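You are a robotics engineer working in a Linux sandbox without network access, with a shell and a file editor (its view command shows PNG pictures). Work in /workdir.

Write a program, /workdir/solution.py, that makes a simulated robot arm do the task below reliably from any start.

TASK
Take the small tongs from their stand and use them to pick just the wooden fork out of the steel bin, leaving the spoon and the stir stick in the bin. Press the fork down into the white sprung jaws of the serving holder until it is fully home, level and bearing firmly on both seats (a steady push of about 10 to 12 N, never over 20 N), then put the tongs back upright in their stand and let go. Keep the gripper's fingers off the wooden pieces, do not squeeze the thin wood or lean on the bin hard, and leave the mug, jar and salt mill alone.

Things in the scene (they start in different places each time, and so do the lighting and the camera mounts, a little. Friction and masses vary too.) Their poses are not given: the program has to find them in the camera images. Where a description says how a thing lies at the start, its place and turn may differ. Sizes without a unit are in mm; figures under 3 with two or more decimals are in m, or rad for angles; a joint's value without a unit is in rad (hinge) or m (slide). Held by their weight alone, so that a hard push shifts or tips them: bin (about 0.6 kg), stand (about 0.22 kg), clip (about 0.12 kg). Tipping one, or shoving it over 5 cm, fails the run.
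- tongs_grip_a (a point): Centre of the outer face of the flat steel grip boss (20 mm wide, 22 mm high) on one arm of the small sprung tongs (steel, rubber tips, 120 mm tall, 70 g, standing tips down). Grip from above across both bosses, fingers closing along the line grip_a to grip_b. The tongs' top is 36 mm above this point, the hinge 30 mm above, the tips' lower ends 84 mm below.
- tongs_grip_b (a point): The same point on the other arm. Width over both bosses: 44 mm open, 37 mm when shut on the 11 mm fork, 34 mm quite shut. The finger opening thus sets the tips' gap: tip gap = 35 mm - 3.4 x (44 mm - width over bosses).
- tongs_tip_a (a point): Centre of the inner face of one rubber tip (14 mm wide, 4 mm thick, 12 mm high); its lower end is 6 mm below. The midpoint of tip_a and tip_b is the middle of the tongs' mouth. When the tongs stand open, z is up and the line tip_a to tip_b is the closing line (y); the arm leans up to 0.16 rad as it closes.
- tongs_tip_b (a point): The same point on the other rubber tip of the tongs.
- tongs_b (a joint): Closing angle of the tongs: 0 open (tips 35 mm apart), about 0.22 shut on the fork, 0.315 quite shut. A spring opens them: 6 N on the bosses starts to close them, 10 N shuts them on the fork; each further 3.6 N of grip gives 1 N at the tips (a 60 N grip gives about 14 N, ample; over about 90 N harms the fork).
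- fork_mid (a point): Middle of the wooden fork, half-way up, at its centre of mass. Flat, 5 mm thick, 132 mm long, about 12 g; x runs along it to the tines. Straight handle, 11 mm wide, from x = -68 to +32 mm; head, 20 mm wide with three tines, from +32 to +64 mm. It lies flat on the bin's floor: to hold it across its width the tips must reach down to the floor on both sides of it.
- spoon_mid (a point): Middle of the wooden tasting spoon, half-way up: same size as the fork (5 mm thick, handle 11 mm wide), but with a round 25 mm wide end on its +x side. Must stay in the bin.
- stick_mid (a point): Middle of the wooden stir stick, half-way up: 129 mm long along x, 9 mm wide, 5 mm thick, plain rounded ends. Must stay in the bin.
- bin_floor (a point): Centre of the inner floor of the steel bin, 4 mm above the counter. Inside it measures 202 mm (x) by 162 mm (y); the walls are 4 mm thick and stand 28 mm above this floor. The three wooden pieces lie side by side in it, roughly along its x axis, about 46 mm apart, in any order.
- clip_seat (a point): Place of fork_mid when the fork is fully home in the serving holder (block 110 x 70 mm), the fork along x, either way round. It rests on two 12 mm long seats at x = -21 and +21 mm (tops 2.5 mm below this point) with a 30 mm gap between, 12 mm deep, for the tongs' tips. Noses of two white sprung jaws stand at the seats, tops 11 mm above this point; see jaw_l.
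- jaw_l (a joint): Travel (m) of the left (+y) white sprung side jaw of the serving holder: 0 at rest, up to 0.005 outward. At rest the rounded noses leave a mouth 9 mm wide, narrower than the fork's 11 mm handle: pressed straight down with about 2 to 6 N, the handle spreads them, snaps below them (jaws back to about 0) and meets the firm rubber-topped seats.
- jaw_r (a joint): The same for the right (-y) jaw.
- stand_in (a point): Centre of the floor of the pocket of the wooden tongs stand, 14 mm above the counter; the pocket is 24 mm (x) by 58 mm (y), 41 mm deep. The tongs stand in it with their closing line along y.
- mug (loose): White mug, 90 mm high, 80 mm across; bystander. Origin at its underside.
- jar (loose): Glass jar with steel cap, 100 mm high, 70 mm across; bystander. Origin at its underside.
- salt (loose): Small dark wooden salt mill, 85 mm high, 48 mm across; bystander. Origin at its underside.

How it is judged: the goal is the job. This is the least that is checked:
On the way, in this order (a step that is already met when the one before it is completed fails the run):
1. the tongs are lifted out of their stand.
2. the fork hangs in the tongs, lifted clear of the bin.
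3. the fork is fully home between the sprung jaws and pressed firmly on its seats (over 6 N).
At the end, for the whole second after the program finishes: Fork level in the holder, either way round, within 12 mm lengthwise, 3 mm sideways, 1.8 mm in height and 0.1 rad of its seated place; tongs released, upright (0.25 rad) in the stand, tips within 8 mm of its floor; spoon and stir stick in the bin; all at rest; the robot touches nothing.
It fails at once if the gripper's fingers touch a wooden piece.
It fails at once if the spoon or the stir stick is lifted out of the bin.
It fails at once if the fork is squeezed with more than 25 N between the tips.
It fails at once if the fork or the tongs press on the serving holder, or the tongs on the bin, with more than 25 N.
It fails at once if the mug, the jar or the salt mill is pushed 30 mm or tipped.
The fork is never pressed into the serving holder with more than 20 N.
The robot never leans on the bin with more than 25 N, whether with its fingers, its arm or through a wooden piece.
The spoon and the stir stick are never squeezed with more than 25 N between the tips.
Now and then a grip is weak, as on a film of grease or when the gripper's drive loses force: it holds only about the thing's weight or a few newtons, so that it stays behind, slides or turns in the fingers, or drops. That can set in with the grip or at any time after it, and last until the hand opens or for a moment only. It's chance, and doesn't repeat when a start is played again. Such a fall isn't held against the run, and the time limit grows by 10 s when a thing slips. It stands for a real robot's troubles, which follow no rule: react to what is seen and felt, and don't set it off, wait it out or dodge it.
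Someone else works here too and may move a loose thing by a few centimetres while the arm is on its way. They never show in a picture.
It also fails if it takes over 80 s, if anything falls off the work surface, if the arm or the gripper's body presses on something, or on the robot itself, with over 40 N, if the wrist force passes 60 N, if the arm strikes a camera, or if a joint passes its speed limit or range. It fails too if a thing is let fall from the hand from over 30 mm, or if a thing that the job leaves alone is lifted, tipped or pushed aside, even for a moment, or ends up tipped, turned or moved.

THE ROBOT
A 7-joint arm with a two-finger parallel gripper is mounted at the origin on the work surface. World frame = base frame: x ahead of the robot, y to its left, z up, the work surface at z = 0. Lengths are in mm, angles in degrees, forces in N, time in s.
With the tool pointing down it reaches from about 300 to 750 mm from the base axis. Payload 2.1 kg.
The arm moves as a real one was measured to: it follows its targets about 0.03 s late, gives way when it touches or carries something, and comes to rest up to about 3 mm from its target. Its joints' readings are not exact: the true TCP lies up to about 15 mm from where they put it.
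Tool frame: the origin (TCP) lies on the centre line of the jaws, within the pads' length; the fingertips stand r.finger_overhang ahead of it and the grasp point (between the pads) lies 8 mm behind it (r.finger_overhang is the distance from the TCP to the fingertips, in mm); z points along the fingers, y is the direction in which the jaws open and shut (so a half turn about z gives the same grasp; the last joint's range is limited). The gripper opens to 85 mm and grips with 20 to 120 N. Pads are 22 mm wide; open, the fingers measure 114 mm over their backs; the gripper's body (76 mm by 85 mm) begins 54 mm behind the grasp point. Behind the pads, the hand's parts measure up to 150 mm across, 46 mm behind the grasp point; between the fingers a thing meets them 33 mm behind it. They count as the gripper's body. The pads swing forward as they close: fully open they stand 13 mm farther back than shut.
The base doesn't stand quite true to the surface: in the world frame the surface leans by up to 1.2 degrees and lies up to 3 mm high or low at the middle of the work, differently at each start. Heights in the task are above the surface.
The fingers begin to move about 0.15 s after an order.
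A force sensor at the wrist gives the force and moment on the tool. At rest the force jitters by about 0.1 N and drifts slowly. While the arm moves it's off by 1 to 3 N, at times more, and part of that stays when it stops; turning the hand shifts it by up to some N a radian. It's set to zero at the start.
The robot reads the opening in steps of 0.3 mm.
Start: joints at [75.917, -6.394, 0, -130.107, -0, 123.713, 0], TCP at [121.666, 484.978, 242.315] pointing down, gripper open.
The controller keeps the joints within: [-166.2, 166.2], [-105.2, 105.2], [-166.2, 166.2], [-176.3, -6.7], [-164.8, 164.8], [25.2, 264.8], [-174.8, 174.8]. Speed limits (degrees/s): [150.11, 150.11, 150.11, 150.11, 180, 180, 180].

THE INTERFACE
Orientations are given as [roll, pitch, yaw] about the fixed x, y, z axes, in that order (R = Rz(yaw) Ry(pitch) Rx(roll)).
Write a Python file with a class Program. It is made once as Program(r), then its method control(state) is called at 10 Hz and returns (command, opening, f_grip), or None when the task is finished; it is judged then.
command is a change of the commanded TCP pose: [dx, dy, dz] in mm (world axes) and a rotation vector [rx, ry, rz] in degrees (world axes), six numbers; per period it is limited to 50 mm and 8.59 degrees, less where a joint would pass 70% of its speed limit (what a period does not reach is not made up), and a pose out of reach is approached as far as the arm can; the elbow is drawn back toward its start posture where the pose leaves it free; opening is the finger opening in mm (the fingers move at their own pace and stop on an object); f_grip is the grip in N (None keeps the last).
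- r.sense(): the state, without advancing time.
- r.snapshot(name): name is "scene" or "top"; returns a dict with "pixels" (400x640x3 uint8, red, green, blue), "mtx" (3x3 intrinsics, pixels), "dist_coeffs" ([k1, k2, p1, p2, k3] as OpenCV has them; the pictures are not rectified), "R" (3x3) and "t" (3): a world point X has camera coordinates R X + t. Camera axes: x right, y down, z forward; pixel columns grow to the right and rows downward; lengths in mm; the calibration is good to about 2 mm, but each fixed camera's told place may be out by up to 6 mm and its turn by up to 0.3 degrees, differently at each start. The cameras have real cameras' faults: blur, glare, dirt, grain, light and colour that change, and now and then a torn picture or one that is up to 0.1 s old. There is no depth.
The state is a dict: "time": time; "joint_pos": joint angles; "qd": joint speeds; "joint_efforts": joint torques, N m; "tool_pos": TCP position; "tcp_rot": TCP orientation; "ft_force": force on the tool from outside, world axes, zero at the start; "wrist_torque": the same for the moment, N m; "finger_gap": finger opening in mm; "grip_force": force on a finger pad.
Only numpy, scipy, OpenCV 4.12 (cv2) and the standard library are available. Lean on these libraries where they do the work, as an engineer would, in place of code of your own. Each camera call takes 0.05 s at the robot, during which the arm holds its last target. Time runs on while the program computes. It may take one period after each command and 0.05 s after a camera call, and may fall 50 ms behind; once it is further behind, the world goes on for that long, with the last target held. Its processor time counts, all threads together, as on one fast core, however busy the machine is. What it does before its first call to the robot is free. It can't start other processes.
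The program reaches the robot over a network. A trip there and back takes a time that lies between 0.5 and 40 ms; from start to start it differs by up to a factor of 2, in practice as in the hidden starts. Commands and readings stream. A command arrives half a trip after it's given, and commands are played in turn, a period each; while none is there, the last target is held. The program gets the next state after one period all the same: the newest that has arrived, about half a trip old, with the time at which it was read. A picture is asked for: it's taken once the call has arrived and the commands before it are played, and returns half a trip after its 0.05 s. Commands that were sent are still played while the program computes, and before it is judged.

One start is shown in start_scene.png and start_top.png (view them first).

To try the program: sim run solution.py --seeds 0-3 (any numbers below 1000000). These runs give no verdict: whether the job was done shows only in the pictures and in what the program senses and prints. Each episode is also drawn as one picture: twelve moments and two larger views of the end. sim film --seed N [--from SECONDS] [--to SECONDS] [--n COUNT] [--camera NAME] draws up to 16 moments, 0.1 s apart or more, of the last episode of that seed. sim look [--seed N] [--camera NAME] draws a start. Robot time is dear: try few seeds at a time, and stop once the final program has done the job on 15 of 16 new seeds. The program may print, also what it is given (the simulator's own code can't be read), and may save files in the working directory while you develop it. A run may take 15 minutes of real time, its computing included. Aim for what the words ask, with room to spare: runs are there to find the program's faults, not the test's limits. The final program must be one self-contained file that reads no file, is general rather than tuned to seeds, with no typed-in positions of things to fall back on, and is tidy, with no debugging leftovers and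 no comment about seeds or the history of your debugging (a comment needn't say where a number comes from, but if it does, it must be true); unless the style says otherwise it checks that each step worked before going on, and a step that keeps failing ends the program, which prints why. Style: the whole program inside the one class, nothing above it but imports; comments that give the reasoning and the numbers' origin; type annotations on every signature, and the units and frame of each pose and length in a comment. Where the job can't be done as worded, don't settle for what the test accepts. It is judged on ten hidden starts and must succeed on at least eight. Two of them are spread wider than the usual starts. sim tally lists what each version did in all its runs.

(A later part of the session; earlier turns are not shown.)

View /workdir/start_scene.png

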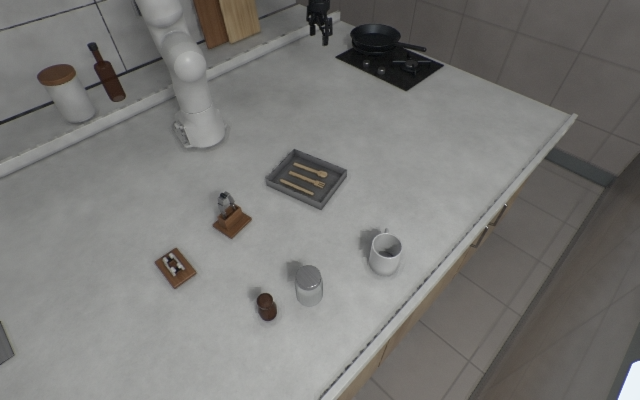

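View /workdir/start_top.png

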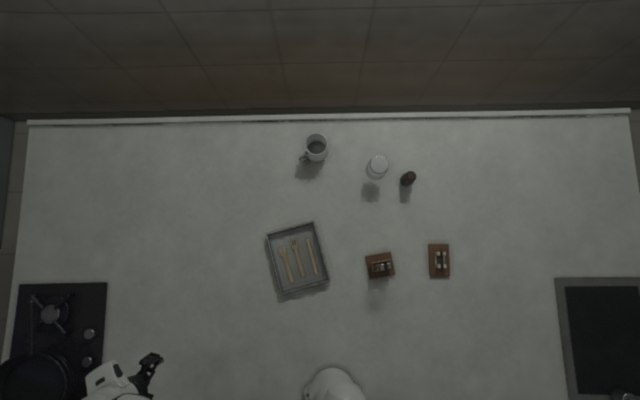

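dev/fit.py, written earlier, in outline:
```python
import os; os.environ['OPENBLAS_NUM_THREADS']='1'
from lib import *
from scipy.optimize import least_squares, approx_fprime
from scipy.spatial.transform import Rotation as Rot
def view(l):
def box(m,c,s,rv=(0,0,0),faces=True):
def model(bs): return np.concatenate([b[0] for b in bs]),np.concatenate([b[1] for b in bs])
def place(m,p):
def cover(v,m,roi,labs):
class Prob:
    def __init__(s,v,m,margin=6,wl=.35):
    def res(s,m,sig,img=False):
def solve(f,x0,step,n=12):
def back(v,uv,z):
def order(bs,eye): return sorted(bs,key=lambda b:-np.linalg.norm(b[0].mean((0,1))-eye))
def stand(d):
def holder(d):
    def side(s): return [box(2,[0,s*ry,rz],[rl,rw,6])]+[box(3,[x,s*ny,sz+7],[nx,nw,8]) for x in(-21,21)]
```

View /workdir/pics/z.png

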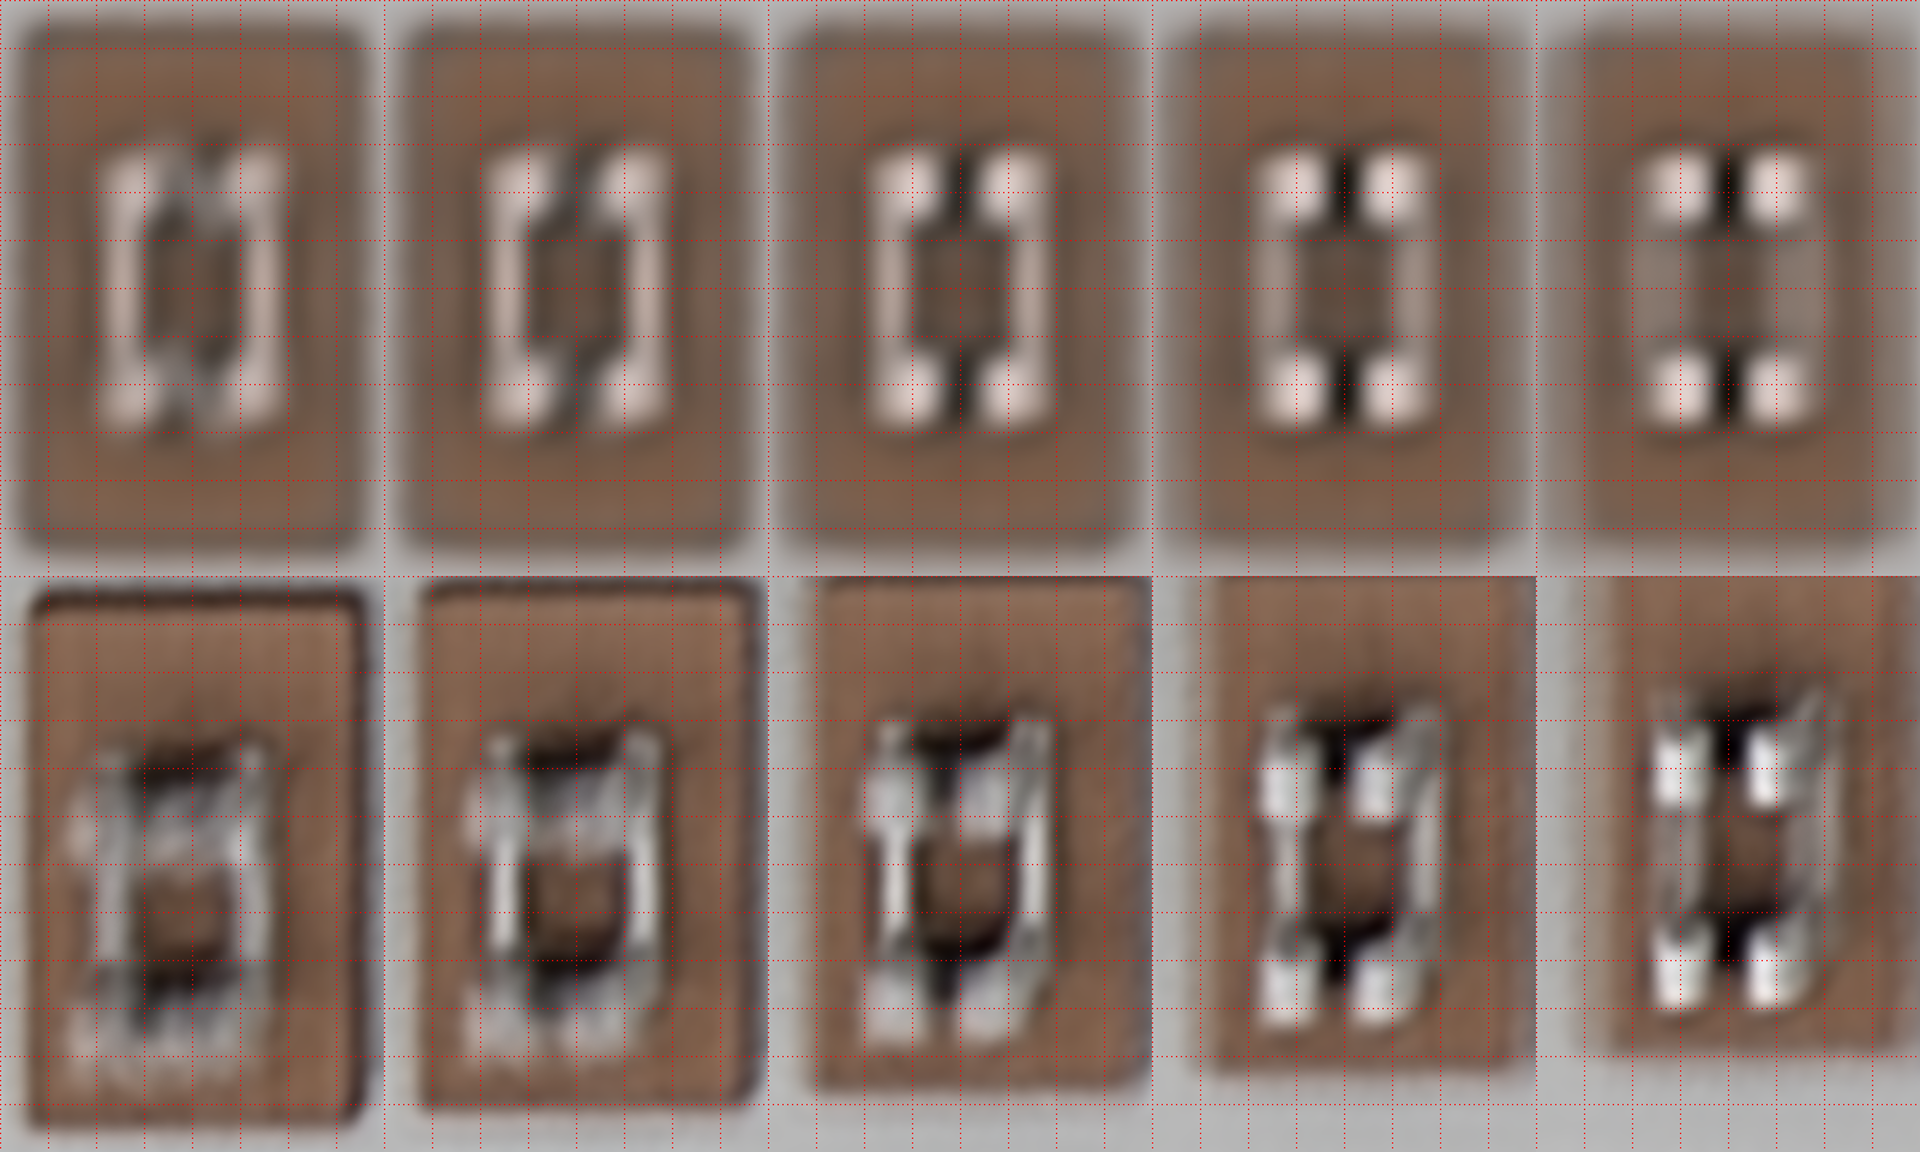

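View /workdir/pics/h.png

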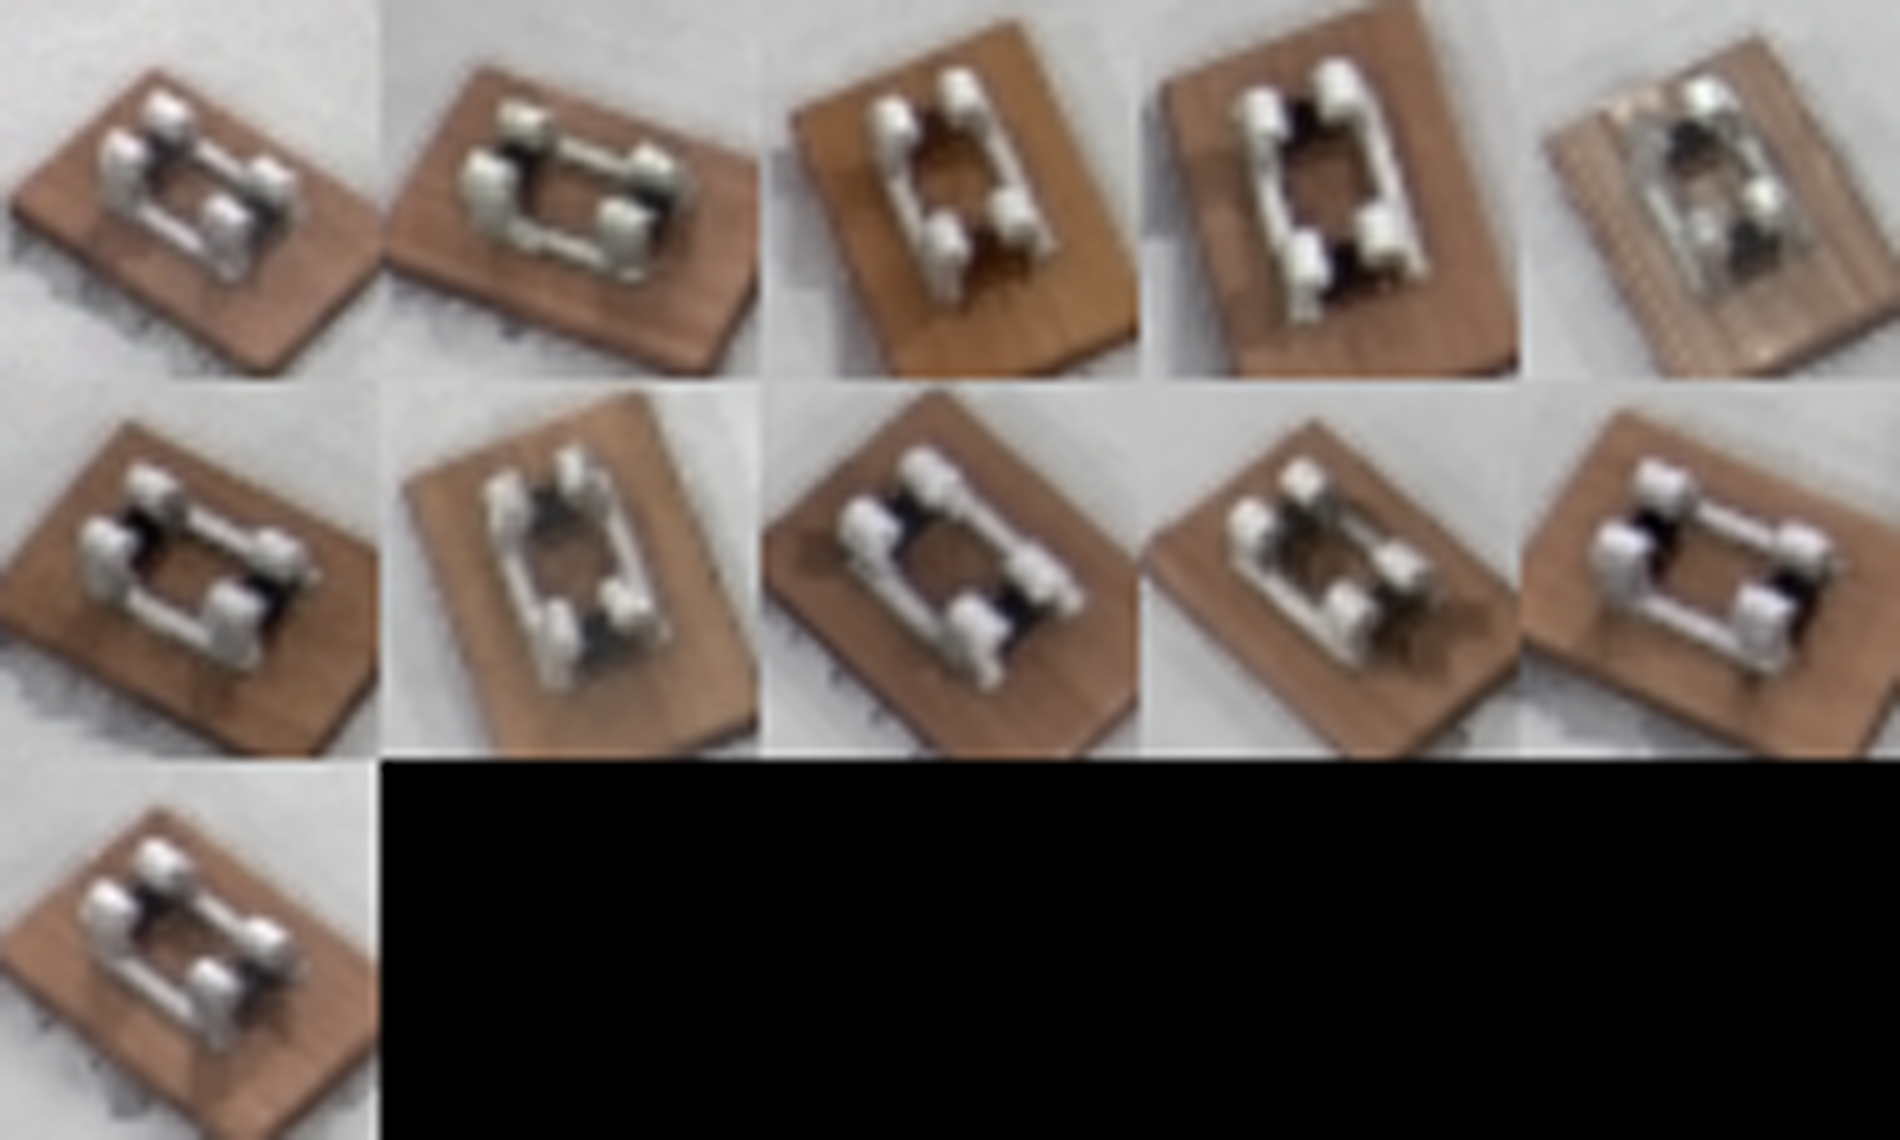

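```bash
cd /workdir/dev; cat > ex1.py <<'E'
import numpy as np, pickle
from scipy.spatial.transform import Rotation as Rot
class Program:
    def __init__(s,r):
        s.r=r; s.st=r.sense(); s.g=s.main(); s.op=85; s.f=40; s.log=[]; s.pics=[]
    def control(s,st):
        s.st=st
        try: c=next(s.g)
        except StopIteration:
            pickle.dump((s.log,s.pics),open('/workdir/data/ex.pkl','wb')); return None
        s.log.append((st,c)); return c,s.op,s.f
    def snap(s,tag):
        s.pics.append((tag,s.st,{c:[s.r.snapshot(c) for i in range(3)] for c in('scene','top')}))
    def wait(s,n):
        for i in range(n): yield np.zeros(6)
    def move(s,p,yaw,v=250,fix=2):
        for k in range(fix+1):
            d=np.r_[np.array(p)-s.st['tool_pos'],(Rot.from_euler('xyz',[180,0,yaw],degrees=True)*Rot.from_euler('xyz',s.st['tcp_rot'],degrees=True).inv()).as_rotvec(degrees=True)]
            if k: print('res',d.round(2),s.st['ft_force'].round(2))
            n=int(max(np.linalg.norm(d[:3])/v*10+2,np.linalg.norm(d[3:])/4,2))
            for w in np.diff((1-np.cos(np.linspace(0,np.pi,n+1)))/2): yield d*w
            yield from s.wait(3)
    def touch(s,v,F):
        f0=s.st['ft_force'][2]
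        for i in range(100):
            if s.st['ft_force'][2]-f0>F: break
            yield np.r_[0,0,-v/10,0,0,0]
        yield from s.wait(5)
    def main(s):
        s.op=0
        yield from s.move([380,-30,200],-5.6)
        s.snap('high')
        yield from s.move([380,-30,45],-5.6)
        s.snap('low')
        yield from s.touch(10,3)
        s.snap('touch')
        for i in range(8):
            yield np.r_[0,0,.5,0,0,0]
            yield from s.wait(1)
        for yaw in(-45,0,45):
            yield from s.move([380,-30,40],yaw); s.snap('y')
        s.op=60
        yield from s.move([380,-30,40],0); s.snap('o')
        s.op=85
        yield from s.move([380,-30,220],0)
        yield from s.move([485,-30,170],-5.6); s.snap('over')
E
cd ..; sim run dev/ex1.py --seeds 2; cd dev; cat > v4.py <<'E'
from fit import *
np.set_printoptions(suppress=True,linewidth=200,precision=2)
log,pics=pickle.load(open('../data/ex.pkl','rb'))
c=log[0][0]['tool_pos'].copy()
for st,d in log[:135]:
    print(round(st['time'],2),st['tool_pos'],st['tool_pos']-c,st['ft_force'],round(st['finger_gap'],1),round(st['grip_force'],1)); c=c+d[:3]
ims=[]
for t,st,p in pics:
    v=view(p['scene']); u,w=proj(v,st['tool_pos']+[0,0,20])[0].astype(int); ims.append(v['n'][w-40:w+40,u-40:u+40]*190)
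tile(ims,'z',6,4)
E
python3 v4.py
```

View /workdir/pics/z.png

```text
seed 2: ran (28.82 s)
  peaks (forces smoothed over 0.04 s; joint_speed as a share of its limit): {'wrist_N': 8.38, 'joint_speed': 0.49}
  printed:
    res [ 0.63 -0.43 -0.76  0.1   0.    0.09] [-0.64 -0.39  0.05]
    res [-0.09  0.04 -0.08  0.    0.01 -0.  ] [-0.52 -0.61  0.14]
    res [-0.76  0.14  0.37 -0.05  0.11  0.04] [-0.93 -0.65  0.09]
    res [-0.3  -0.48  0.56 -0.08  0.   -0.05] [-0.8  -0.4   0.19]
    res [ 0.12  0.05 -0.28 -0.09 -0.06 -0.02] [-0.98 -0.33  0.04]
    res [ 0.18 -0.13 -0.24 -0.02 -0.07 -0.02] [-0.75 -0.33 -0.16]
    res [-0.06  0.35 -0.24  0.06  0.05  0.02] [-0.6  -0.44  0.25]
    res [ 0.02  0.01 -0.18  0.01  0.04  0.04] [-0.48 -0.51  0.11]
    res [ 0.1  -0.12 -0.06 -0.03  0.03 -0.01] [-0.24 -0.3  -0.14]
    res [ 0.2  -0.13  0.07 -0.03  0.01 -0.01] [-0.13 -0.2  -0.09]
    res [ 0.13  0.29  0.12 -0.08  0.01 -0.03] [-0.62 -0.54  0.19]
    res [ 0.05  0.17  0.09 -0.06  0.01  0.01] [-0.4  -0.66  0.13]
    res [ 0.04 -0.99  0.45 -0.11 -0.15 -0.05] [-0.35 -0.51  0.18]
    res [-0.38 -0.01  0.29  0.   -0.05 -0.  ] [-0.59 -0.58  0.21]
    res [ 0.14  0.59 -0.41  0.16  0.14 -0.01] [-0.85 -0.77  0.01]
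    res [ 0.53  0.55  0.03  0.14  0.05 -0.  ] [-0.79 -0.85 -0.01]
seed 2 drawn, picture: /workdir/pics/film_15_2.png
1 run
0.0 [121.57 484.15 241.66] [0. 0. 0.] [0. 0. 0.] 85.4 0.0
0.1 [122.01 483.96 241.59] [-0.58  1.84  0.09] [-0.26  0.19 -0.15] 85.4 0.0
0.2 [124.26 480.91 240.78] [-1.37  4.83 -0.22] [-0.68  0.96 -0.16] 80.9 0.0
0.3 [128.95 472.18 240.01] [-1.69  6.08 -0.19] [-0.52  0.53 -0.43] 67.5 0.0
0.4 [135.47 459.35 239.68] [-2.08  7.    0.59] [-0.64  0.41 -0.4 ] 52.9 0.0
0.5 [143.61 443.06 238.64] [-2.63  8.    0.95] [-0.31 -0.    0.05] 37.5 0.0
0.6 [153.56 423.69 236.87] [-3.03  9.21  0.86] [-0.84  0.61 -0.19] 21.6 0.0
0.7 [165.22 401.08 235.02] [-3.2  10.13  0.91] [0.49 0.69 0.3 ] 5.9 0.0
0.8 [178.1  375.56 233.18] [-3.45 10.74  1.19] [-0.54  0.26  1.17] 0.0 0.0
0.9 [192.03 347.89 231.08] [-3.73 11.36  1.38] [ 0.13 -0.69  0.36] 0.0 0.0
1.0 [207.04 318.65 228.53] [-3.82 12.13  1.27] [-0.25  0.65  0.86] 0.0 0.0
1.1 [222.5  287.59 225.73] [-4.07 12.34  1.  ] [-0.16 -0.26  0.31] 0.0 0.0
1.2 [238.31 255.54 223.28] [-4.36 12.32  1.14] [-1.1  -0.16 -0.11] 0.0 0.0
1.3 [254.31 223.13 220.89] [-4.59 12.19  1.37] [-0.2  -1.3  -0.21] 0.0 0.0
1.4 [270.23 190.74 218.26] [-4.77 11.84  1.33] [ 0.35 -1.2  -1.09] 0.0 0.0
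1.5 [285.76 158.86 215.63] [-4.95 11.23  1.24] [ 0.14 -0.77 -0.69] 0.0 0.0
1.6 [300.36 127.96 213.46] [-5.44 10.34  1.5 ] [ 0.15  0.67 -0.23] 0.0 0.0
1.7 [313.8   99.06 211.57] [-6.22  9.74  1.9 ] [-0.47 -0.78 -0.46] 0.0 0.0
1.8 [326.75  72.06 209.07] [-6.4   8.85  1.51] [-0.86 -0.42 -0.19] 0.0 0.0
1.9 [339.52  47.76 206.75] [-5.46  8.09  1.1 ] [-0.86 -0.72  1.16] 0.0 0.0
2.0 [350.76  26.25 204.88] [-4.57  7.15  0.9 ] [-1.3   0.27 -0.22] 0.0 0.0
2.1 [360.13   7.2  203.38] [-3.89  5.4   0.8 ] [-0.2  -0.42 -0.36] 0.0 0.0
2.2 [367.61  -8.08 202.1 ] [-3.32  3.87  0.63] [-0.78 -0.15 -0.48] 0.0 0.0
2.3 [373.4  -19.12 201.09] [-2.54  2.8   0.43] [-0.14 -0.66  0.09] 0.0 0.0
2.4 [377.38 -26.67 200.28] [-1.6   1.31  0.12] [-0.67 -0.61  0.17] 0.0 0.0
2.5 [379.23 -30.19 199.98] [-0.77 -0.19 -0.02] [-0.49 -0.91 -0.44] 0.0 0.0
2.6 [379.46 -29.98 200.22] [-0.54  0.02  0.22] [-0.69 -0.39 -0.12] 0.0 0.0
2.7 [379.5  -29.25 200.75] [-0.5   0.75  0.75] [-0.76 -0.38  0.31] 0.0 0.0
2.8 [379.37 -29.57 200.76] [-0.63  0.43  0.76] [-0.64 -0.39  0.05] 0.0 0.0
2.9 [379.56 -29.88 200.57] [-0.76  0.33  0.95] [-0.81 -0.28 -0.09] 0.0 0.0
3.0 [379.85 -29.98 200.05] [-0.78  0.45  0.81] [-0.55 -0.47  0.02] 0.0 0.0
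3.1 [380.07 -30.14 199.63] [-0.57  0.29  0.39] [-0.62 -0.59 -0.26] 0.0 0.0
3.2 [380.11 -30.1  199.8 ] [-0.53  0.33  0.56] [-0.66 -0.61  0.03] 0.0 0.0
3.3 [380.09 -30.04 200.08] [-0.55  0.39  0.84] [-0.52 -0.61  0.14] 0.0 0.0
3.4 [380.05 -30.1  200.05] [-0.54  0.31  0.85] [-0.46 -0.61  0.09] 0.0 0.0
3.5 [380.03 -30.08 199.9 ] [-0.51  0.31  0.74] [-0.45 -0.67  0.15] 0.0 0.0
3.6 [380.01 -30.04 199.87] [-0.54  0.35  0.71] [-0.45 -0.64  0.25] 0.0 0.0
3.7 [380.   -30.04 199.94] [-0.54  0.35  0.78] [-0.49 -0.66  0.23] 0.0 0.0
3.8 [380.   -30.06 199.95] [-0.55  0.33  0.79] [-0.43 -0.65  0.31] 0.0 0.0
4.24 [379.86 -30.03 198.2 ] [-0.68  0.36  4.94] [-0.57 -0.44  1.29] 0.0 0.0
4.34 [379.26 -30.07 187.92] [-1.28  0.31 11.45] [-0.39 -0.3   2.35] 0.0 0.0
4.44 [378.49 -30.06 164.66] [-2.05  0.31 13.32] [-0.51 -0.49  1.32] 0.0 0.0
4.54 [378.1  -29.84 133.96] [-2.45  0.52 12.27] [-1.31 -0.31  0.42] 0.0 0.0
4.64 [378.1  -29.97 102.84] [-2.45  0.38 10.81] [-0.45 -0.54  0.49] 0.0 0.0
4.74 [378.27 -31.04  75.03] [-2.28 -0.71  8.13] [-0.34 -0.79 -0.05] 0.0 0.0
4.84 [378.57 -31.22  53.66] [-1.98 -0.89  3.55] [-0.38  0.26 -1.19] 0.0 0.0
4.94 [378.91 -30.38  42.38] [-1.64 -0.06 -1.83] [-0.82 -0.69 -1.69] 0.0 0.0
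5.04 [380.39 -29.44  42.06] [-0.16  0.88 -2.15] [-1.09 -0.19 -0.47] 0.0 0.0
5.14 [381.21 -29.77  44.41] [0.66 0.55 0.2 ] [-0.69 -0.74  0.54] 0.0 0.0
5.24 [380.76 -30.14  44.63] [0.21 0.18 0.42] [-0.93 -0.65  0.09] 0.0 0.0
5.34 [380.75 -29.74  44.6 ] [0.58 0.51 0.21] [-0.8  -0.47  0.06] 0.0 0.0
5.44 [380.47 -29.47  44.5 ] [ 0.68  0.72 -0.08] [-0.95 -0.21  0.22] 0.0 0.0
5.54 [380.31 -29.54  44.45] [ 0.52  0.65 -0.13] [-1.01 -0.43  0.12] 0.0 0.0
5.64 [380.3  -29.58  44.44] [ 0.51  0.61 -0.14] [-0.84 -0.33  0.21] 0.0 0.0
5.74 [380.3  -29.52  44.44] [ 0.52  0.66 -0.14] [-0.8  -0.4   0.19] 0.0 0.0
5.84 [380.29 -29.63  44.43] [ 0.65  0.79 -0.43] [-0.83 -0.41  0.32] 0.0 0.0
5.94 [380.29 -30.07  44.52] [ 0.81  0.59 -0.63] [-0.91 -0.36  0.14] 0.0 0.0
6.04 [380.26 -30.28  44.79] [ 0.78  0.38 -0.36] [-0.71 -0.26  0.15] 0.0 0.0
6.14 [380.22 -30.14  44.85] [ 0.74  0.52 -0.29] [-0.75 -0.28  0.06] 0.0 0.0
6.24 [380.17 -30.07  44.82] [ 0.69  0.6  -0.32] [-0.68 -0.31  0.1 ] 0.0 0.0
6.68 [380.03 -30.06  44.75] [0.55 0.6  0.61] [-0.58 -0.41 -0.09] 0.0 0.0
6.78 [379.48 -29.98  44.47] [-0.01  0.68  1.32] [-0.35 -0.53 -0.09] 0.0 0.0
6.88 [379.04 -30.04  43.83] [-0.44  0.63  1.68] [-0.32 -0.42  0.31] 0.0 0.0
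6.98 [379.   -30.1   42.64] [-0.49  0.57  1.5 ] [-0.49 -0.52  0.36] 0.0 0.0
7.08 [378.9  -30.14  41.38] [-0.58  0.53  1.24] [-0.82 -0.48  0.04] 0.0 0.0
7.18 [378.86 -30.2   40.44] [-0.62  0.46  1.3 ] [-0.84 -0.4   0.37] 0.0 0.0
7.28 [378.8  -30.25  39.55] [-0.68  0.42  1.41] [-1.   -0.54  0.44] 0.0 0.0
7.38 [378.71 -30.28  38.52] [-0.77  0.39  1.38] [-0.71 -0.2   0.14] 0.0 0.0
7.48 [378.63 -30.31  37.45] [-0.86  0.35  1.31] [-0.78 -0.31 -0.02] 0.0 0.0
7.58 [378.56 -30.31  36.45] [-0.93  0.36  1.3 ] [-0.64 -0.46  0.3 ] 0.0 0.0
7.68 [378.52 -30.26  35.47] [-0.97  0.4   1.32] [-0.69 -0.75  0.03] 0.0 0.0
7.78 [378.53 -30.24  34.48] [-0.95  0.43  1.33] [-0.96 -0.32 -0.07] 0.0 0.0
7.88 [378.55 -30.24  33.47] [-0.93  0.43  1.32] [-0.8  -0.68  0.09] 0.0 0.0
7.98 [378.55 -30.22  32.47] [-0.93  0.44  1.32] [-0.67 -0.54  0.32] 0.0 0.0
8.08 [378.55 -30.2   31.48] [-0.93  0.47  1.33] [-0.7  -0.18  0.45] 0.0 0.0
8.18 [378.55 -30.19  30.48] [-0.93  0.48  1.34] [-0.67 -0.59  0.29] 0.0 0.0
8.28 [378.56 -30.18  29.48] [-0.92  0.49  1.34] [-0.79 -0.43  0.16] 0.0 0.0
8.38 [378.56 -30.17  28.48] [-0.92  0.49  1.34] [-0.62 -0.43  0.24] 0.0 0.0
8.48 [378.56 -30.18  27.49] [-0.92  0.48  1.34] [-0.22 -0.61  0.16] 0.0 0.0
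8.58 [378.57 -30.18  26.49] [-0.92  0.48  1.35] [-0.62 -0.6  -0.24] 0.0 0.0
8.68 [378.57 -30.18  25.49] [-0.91  0.48  1.35] [-0.51 -0.45  0.13] 0.0 0.0
8.78 [378.57 -30.18  24.5 ] [-0.91  0.48  1.35] [-0.53 -0.63 -0.12] 0.0 0.0
8.88 [378.58 -30.18  23.5 ] [-0.91  0.48  1.35] [-0.46 -0.44  0.11] 0.0 0.0
8.98 [378.58 -30.18  22.5 ] [-0.91  0.48  1.36] [-0.48 -0.4   0.14] 0.0 0.0
9.08 [378.58 -30.18  21.5 ] [-0.9   0.48  1.36] [-0.57 -0.31  0.08] 0.0 0.0
9.18 [378.58 -30.19  20.51] [-0.9   0.48  1.36] [-0.55 -0.58 -0.03] 0.0 0.0
9.28 [378.59 -30.19  19.51] [-0.9   0.48  1.37] [-0.5  -0.68 -0.01] 0.0 0.0
9.38 [378.59 -30.19  18.51] [-0.9   0.48  1.37] [-0.86 -0.38  0.31] 0.0 0.0
9.48 [378.59 -30.19  17.52] [-0.89  0.48  1.37] [-0.84 -0.43  0.21] 0.0 0.0
9.58 [378.59 -30.19  16.52] [-0.89  0.48  1.37] [-0.69 -0.54  0.16] 0.0 0.0
9.68 [378.6  -30.19  15.52] [-0.89  0.48  1.38] [-0.45 -0.44  0.27] 0.0 0.0
9.78 [378.6  -30.19  14.52] [-0.88  0.48  1.38] [-0.8  -0.43  0.22] 0.0 0.0
9.88 [378.66 -30.18  13.59] [-0.82  0.48  1.45] [-3.55  0.13  8.48] 0.0 4.7
9.98 [378.7  -30.18  13.61] [-0.79  0.48  1.47] [-4.3  -0.31  6.92] -0.0 3.5
10.08 [378.7  -30.19  13.61] [-0.79  0.48  1.47] [-4.19 -0.2   7.27] -0.0 3.7
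10.18 [378.7  -30.19  13.61] [-0.79  0.48  1.47] [-4.33 -0.47  7.2 ] -0.0 3.7
10.28 [378.69 -30.19  13.61] [-0.79  0.47  1.46] [-4.24 -0.31  7.25] -0.0 3.7
10.38 [378.69 -30.19  13.61] [-0.79  0.47  1.46] [-4.29 -0.31  7.47] -0.0 3.8
10.82 [378.7  -30.2   13.61] [-0.79  0.47  0.97] [-4.15 -0.6   6.96] -0.0 3.6
10.92 [378.7  -30.2   13.62] [-0.78  0.46  0.97] [-4.21 -0.66  6.71] -0.0 3.4
11.02 [378.71 -30.2   13.64] [-0.78  0.46  0.5 ] [-3.78 -0.76  5.25] -0.0 2.7
11.12 [378.71 -30.21  13.65] [-0.78  0.46  0.5 ] [-3.63 -0.74  4.98] -0.0 2.5
11.22 [378.71 -30.21  13.68] [-0.77  0.45  0.03] [-3.05 -0.73  3.32] -0.0 1.7
11.32 [378.71 -30.21  13.68] [-0.77  0.45  0.04] [-2.95 -0.85  3.22] -0.0 1.6
11.42 [378.72 -30.21  13.72] [-0.76  0.46 -0.42] [-2.31 -0.94  1.55] -0.0 0.8
11.52 [379.02 -30.09  13.85] [-0.47  0.58 -0.29] [-0.57 -0.69 -0.23] 0.0 0.0
11.62 [379.51 -29.88  14.06] [ 0.03  0.78 -0.58] [-0.6  -0.28 -0.22] 0.0 0.0
11.72 [379.66 -29.97  14.24] [ 0.17  0.69 -0.41] [-0.49 -0.52  0.08] 0.0 0.0
11.82 [379.77 -30.04  14.39] [ 0.29  0.63 -0.75] [-0.51 -0.59  0.1 ] 0.0 0.0
11.92 [379.87 -30.    14.74] [ 0.38  0.67 -0.41] [-0.58 -0.46  0.21] 0.0 0.0
12.02 [379.87 -30.    14.95] [ 0.38  0.66 -0.69] [-0.54 -0.51  0.03] 0.0 0.0
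12.12 [379.92 -30.04  15.26] [ 0.44  0.62 -0.38] [-0.45 -0.48 -0.11] 0.0 0.0
12.22 [379.94 -30.05  15.44] [ 0.45  0.61 -0.7 ] [-0.39 -0.54 -0.08] 0.0 0.0
12.32 [379.99 -30.06  15.76] [ 0.51  0.61 -0.39] [-0.53 -0.53  0.04] 0.0 0.0
12.42 [380.   -30.27  16.02] [ 0.52  0.4  -0.85] [-0.7  -0.57 -0.01] 0.0 0.0
12.52 [380.17 -30.47  17.12] [ 0.68  0.19 -1.86] [-0.31 -1.   -0.58] 0.0 0.0
12.62 [380.46 -31.33  20.02] [ 0.97 -0.68 -2.18] [-0.69 -1.21  0.14] 0.0 0.0
12.72 [380.51 -31.62  24.15] [ 1.02 -0.98 -2.01] [-0.19 -0.78  0.18] 0.0 0.0
12.82 [380.44 -31.07  28.52] [ 0.95 -0.44 -1.85] [-0.79  0.47  0.28] 0.0 0.0
12.92 [380.38 -30.79  32.66] [ 0.89 -0.17 -1.66] [-1.54  0.08 -0.  ] 0.0 0.0
13.02 [380.36 -30.66  36.29] [ 0.87 -0.05 -1.26] [-0.88  0.07  0.03] 0.0 0.0
13.12 [380.31 -30.3   38.97] [ 0.81  0.3  -0.69] [-0.86 -0.07  0.16] 0.0 0.0
13.22 [380.19 -30.08  40.28] [ 0.7   0.52 -0.11] [-0.98 -0.2  -0.02] 0.0 0.0
13.32 [380.02 -30.07  40.35] [ 0.53  0.54 -0.04] [-0.88 -0.05  0.04] 0.0 0.0
13.42 [379.88 -30.05  40.28] [ 0.38  0.55 -0.11] [-1.06 -0.34 -0.08] 0.0 0.0
13.52 [379.88 -30.05  40.28] [ 0.38  0.56 -0.11] [-0.98 -0.33  0.04] 0.0 0.0
13.62 [379.88 -29.9   40.28] [0.33 0.68 0.03] [-0.86 -0.28  0.03] 0.0 0.0
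13.72 [379.88 -29.81  40.27] [0.26 0.74 0.16] [-0.73 -0.26 -0.08] 0.0 0.0
13.82 [379.83 -29.83  40.25] [0.22 0.73 0.14] [-0.68 -0.25 -0.07] 0.0 0.0
13.92 [379.82 -29.88  40.25] [0.21 0.68 0.14] [-0.63 -0.19 -0.13] 0.0 0.0
14.02 [379.82 -29.87  40.24] [0.21 0.69 0.14] [-0.75 -0.33 -0.16] 0.0 0.0
14.12 [379.83 -29.87  40.25] [0.12 0.75 0.26] [-0.69 -0.18 -0.24] 0.0 0.0
14.22 [379.81 -29.95  40.24] [0.01 0.74 0.37] [-0.65 -0.17 -0.24] 0.0 0.0
14.32 [379.8  -30.    40.23] [0.01 0.69 0.36] [-0.64 -0.08 -0.14] 0.0 0.0
14.42 [379.79 -29.97  40.22] [0.   0.71 0.36] [-0.58 -0.13 -0.21] 0.0 0.0
```

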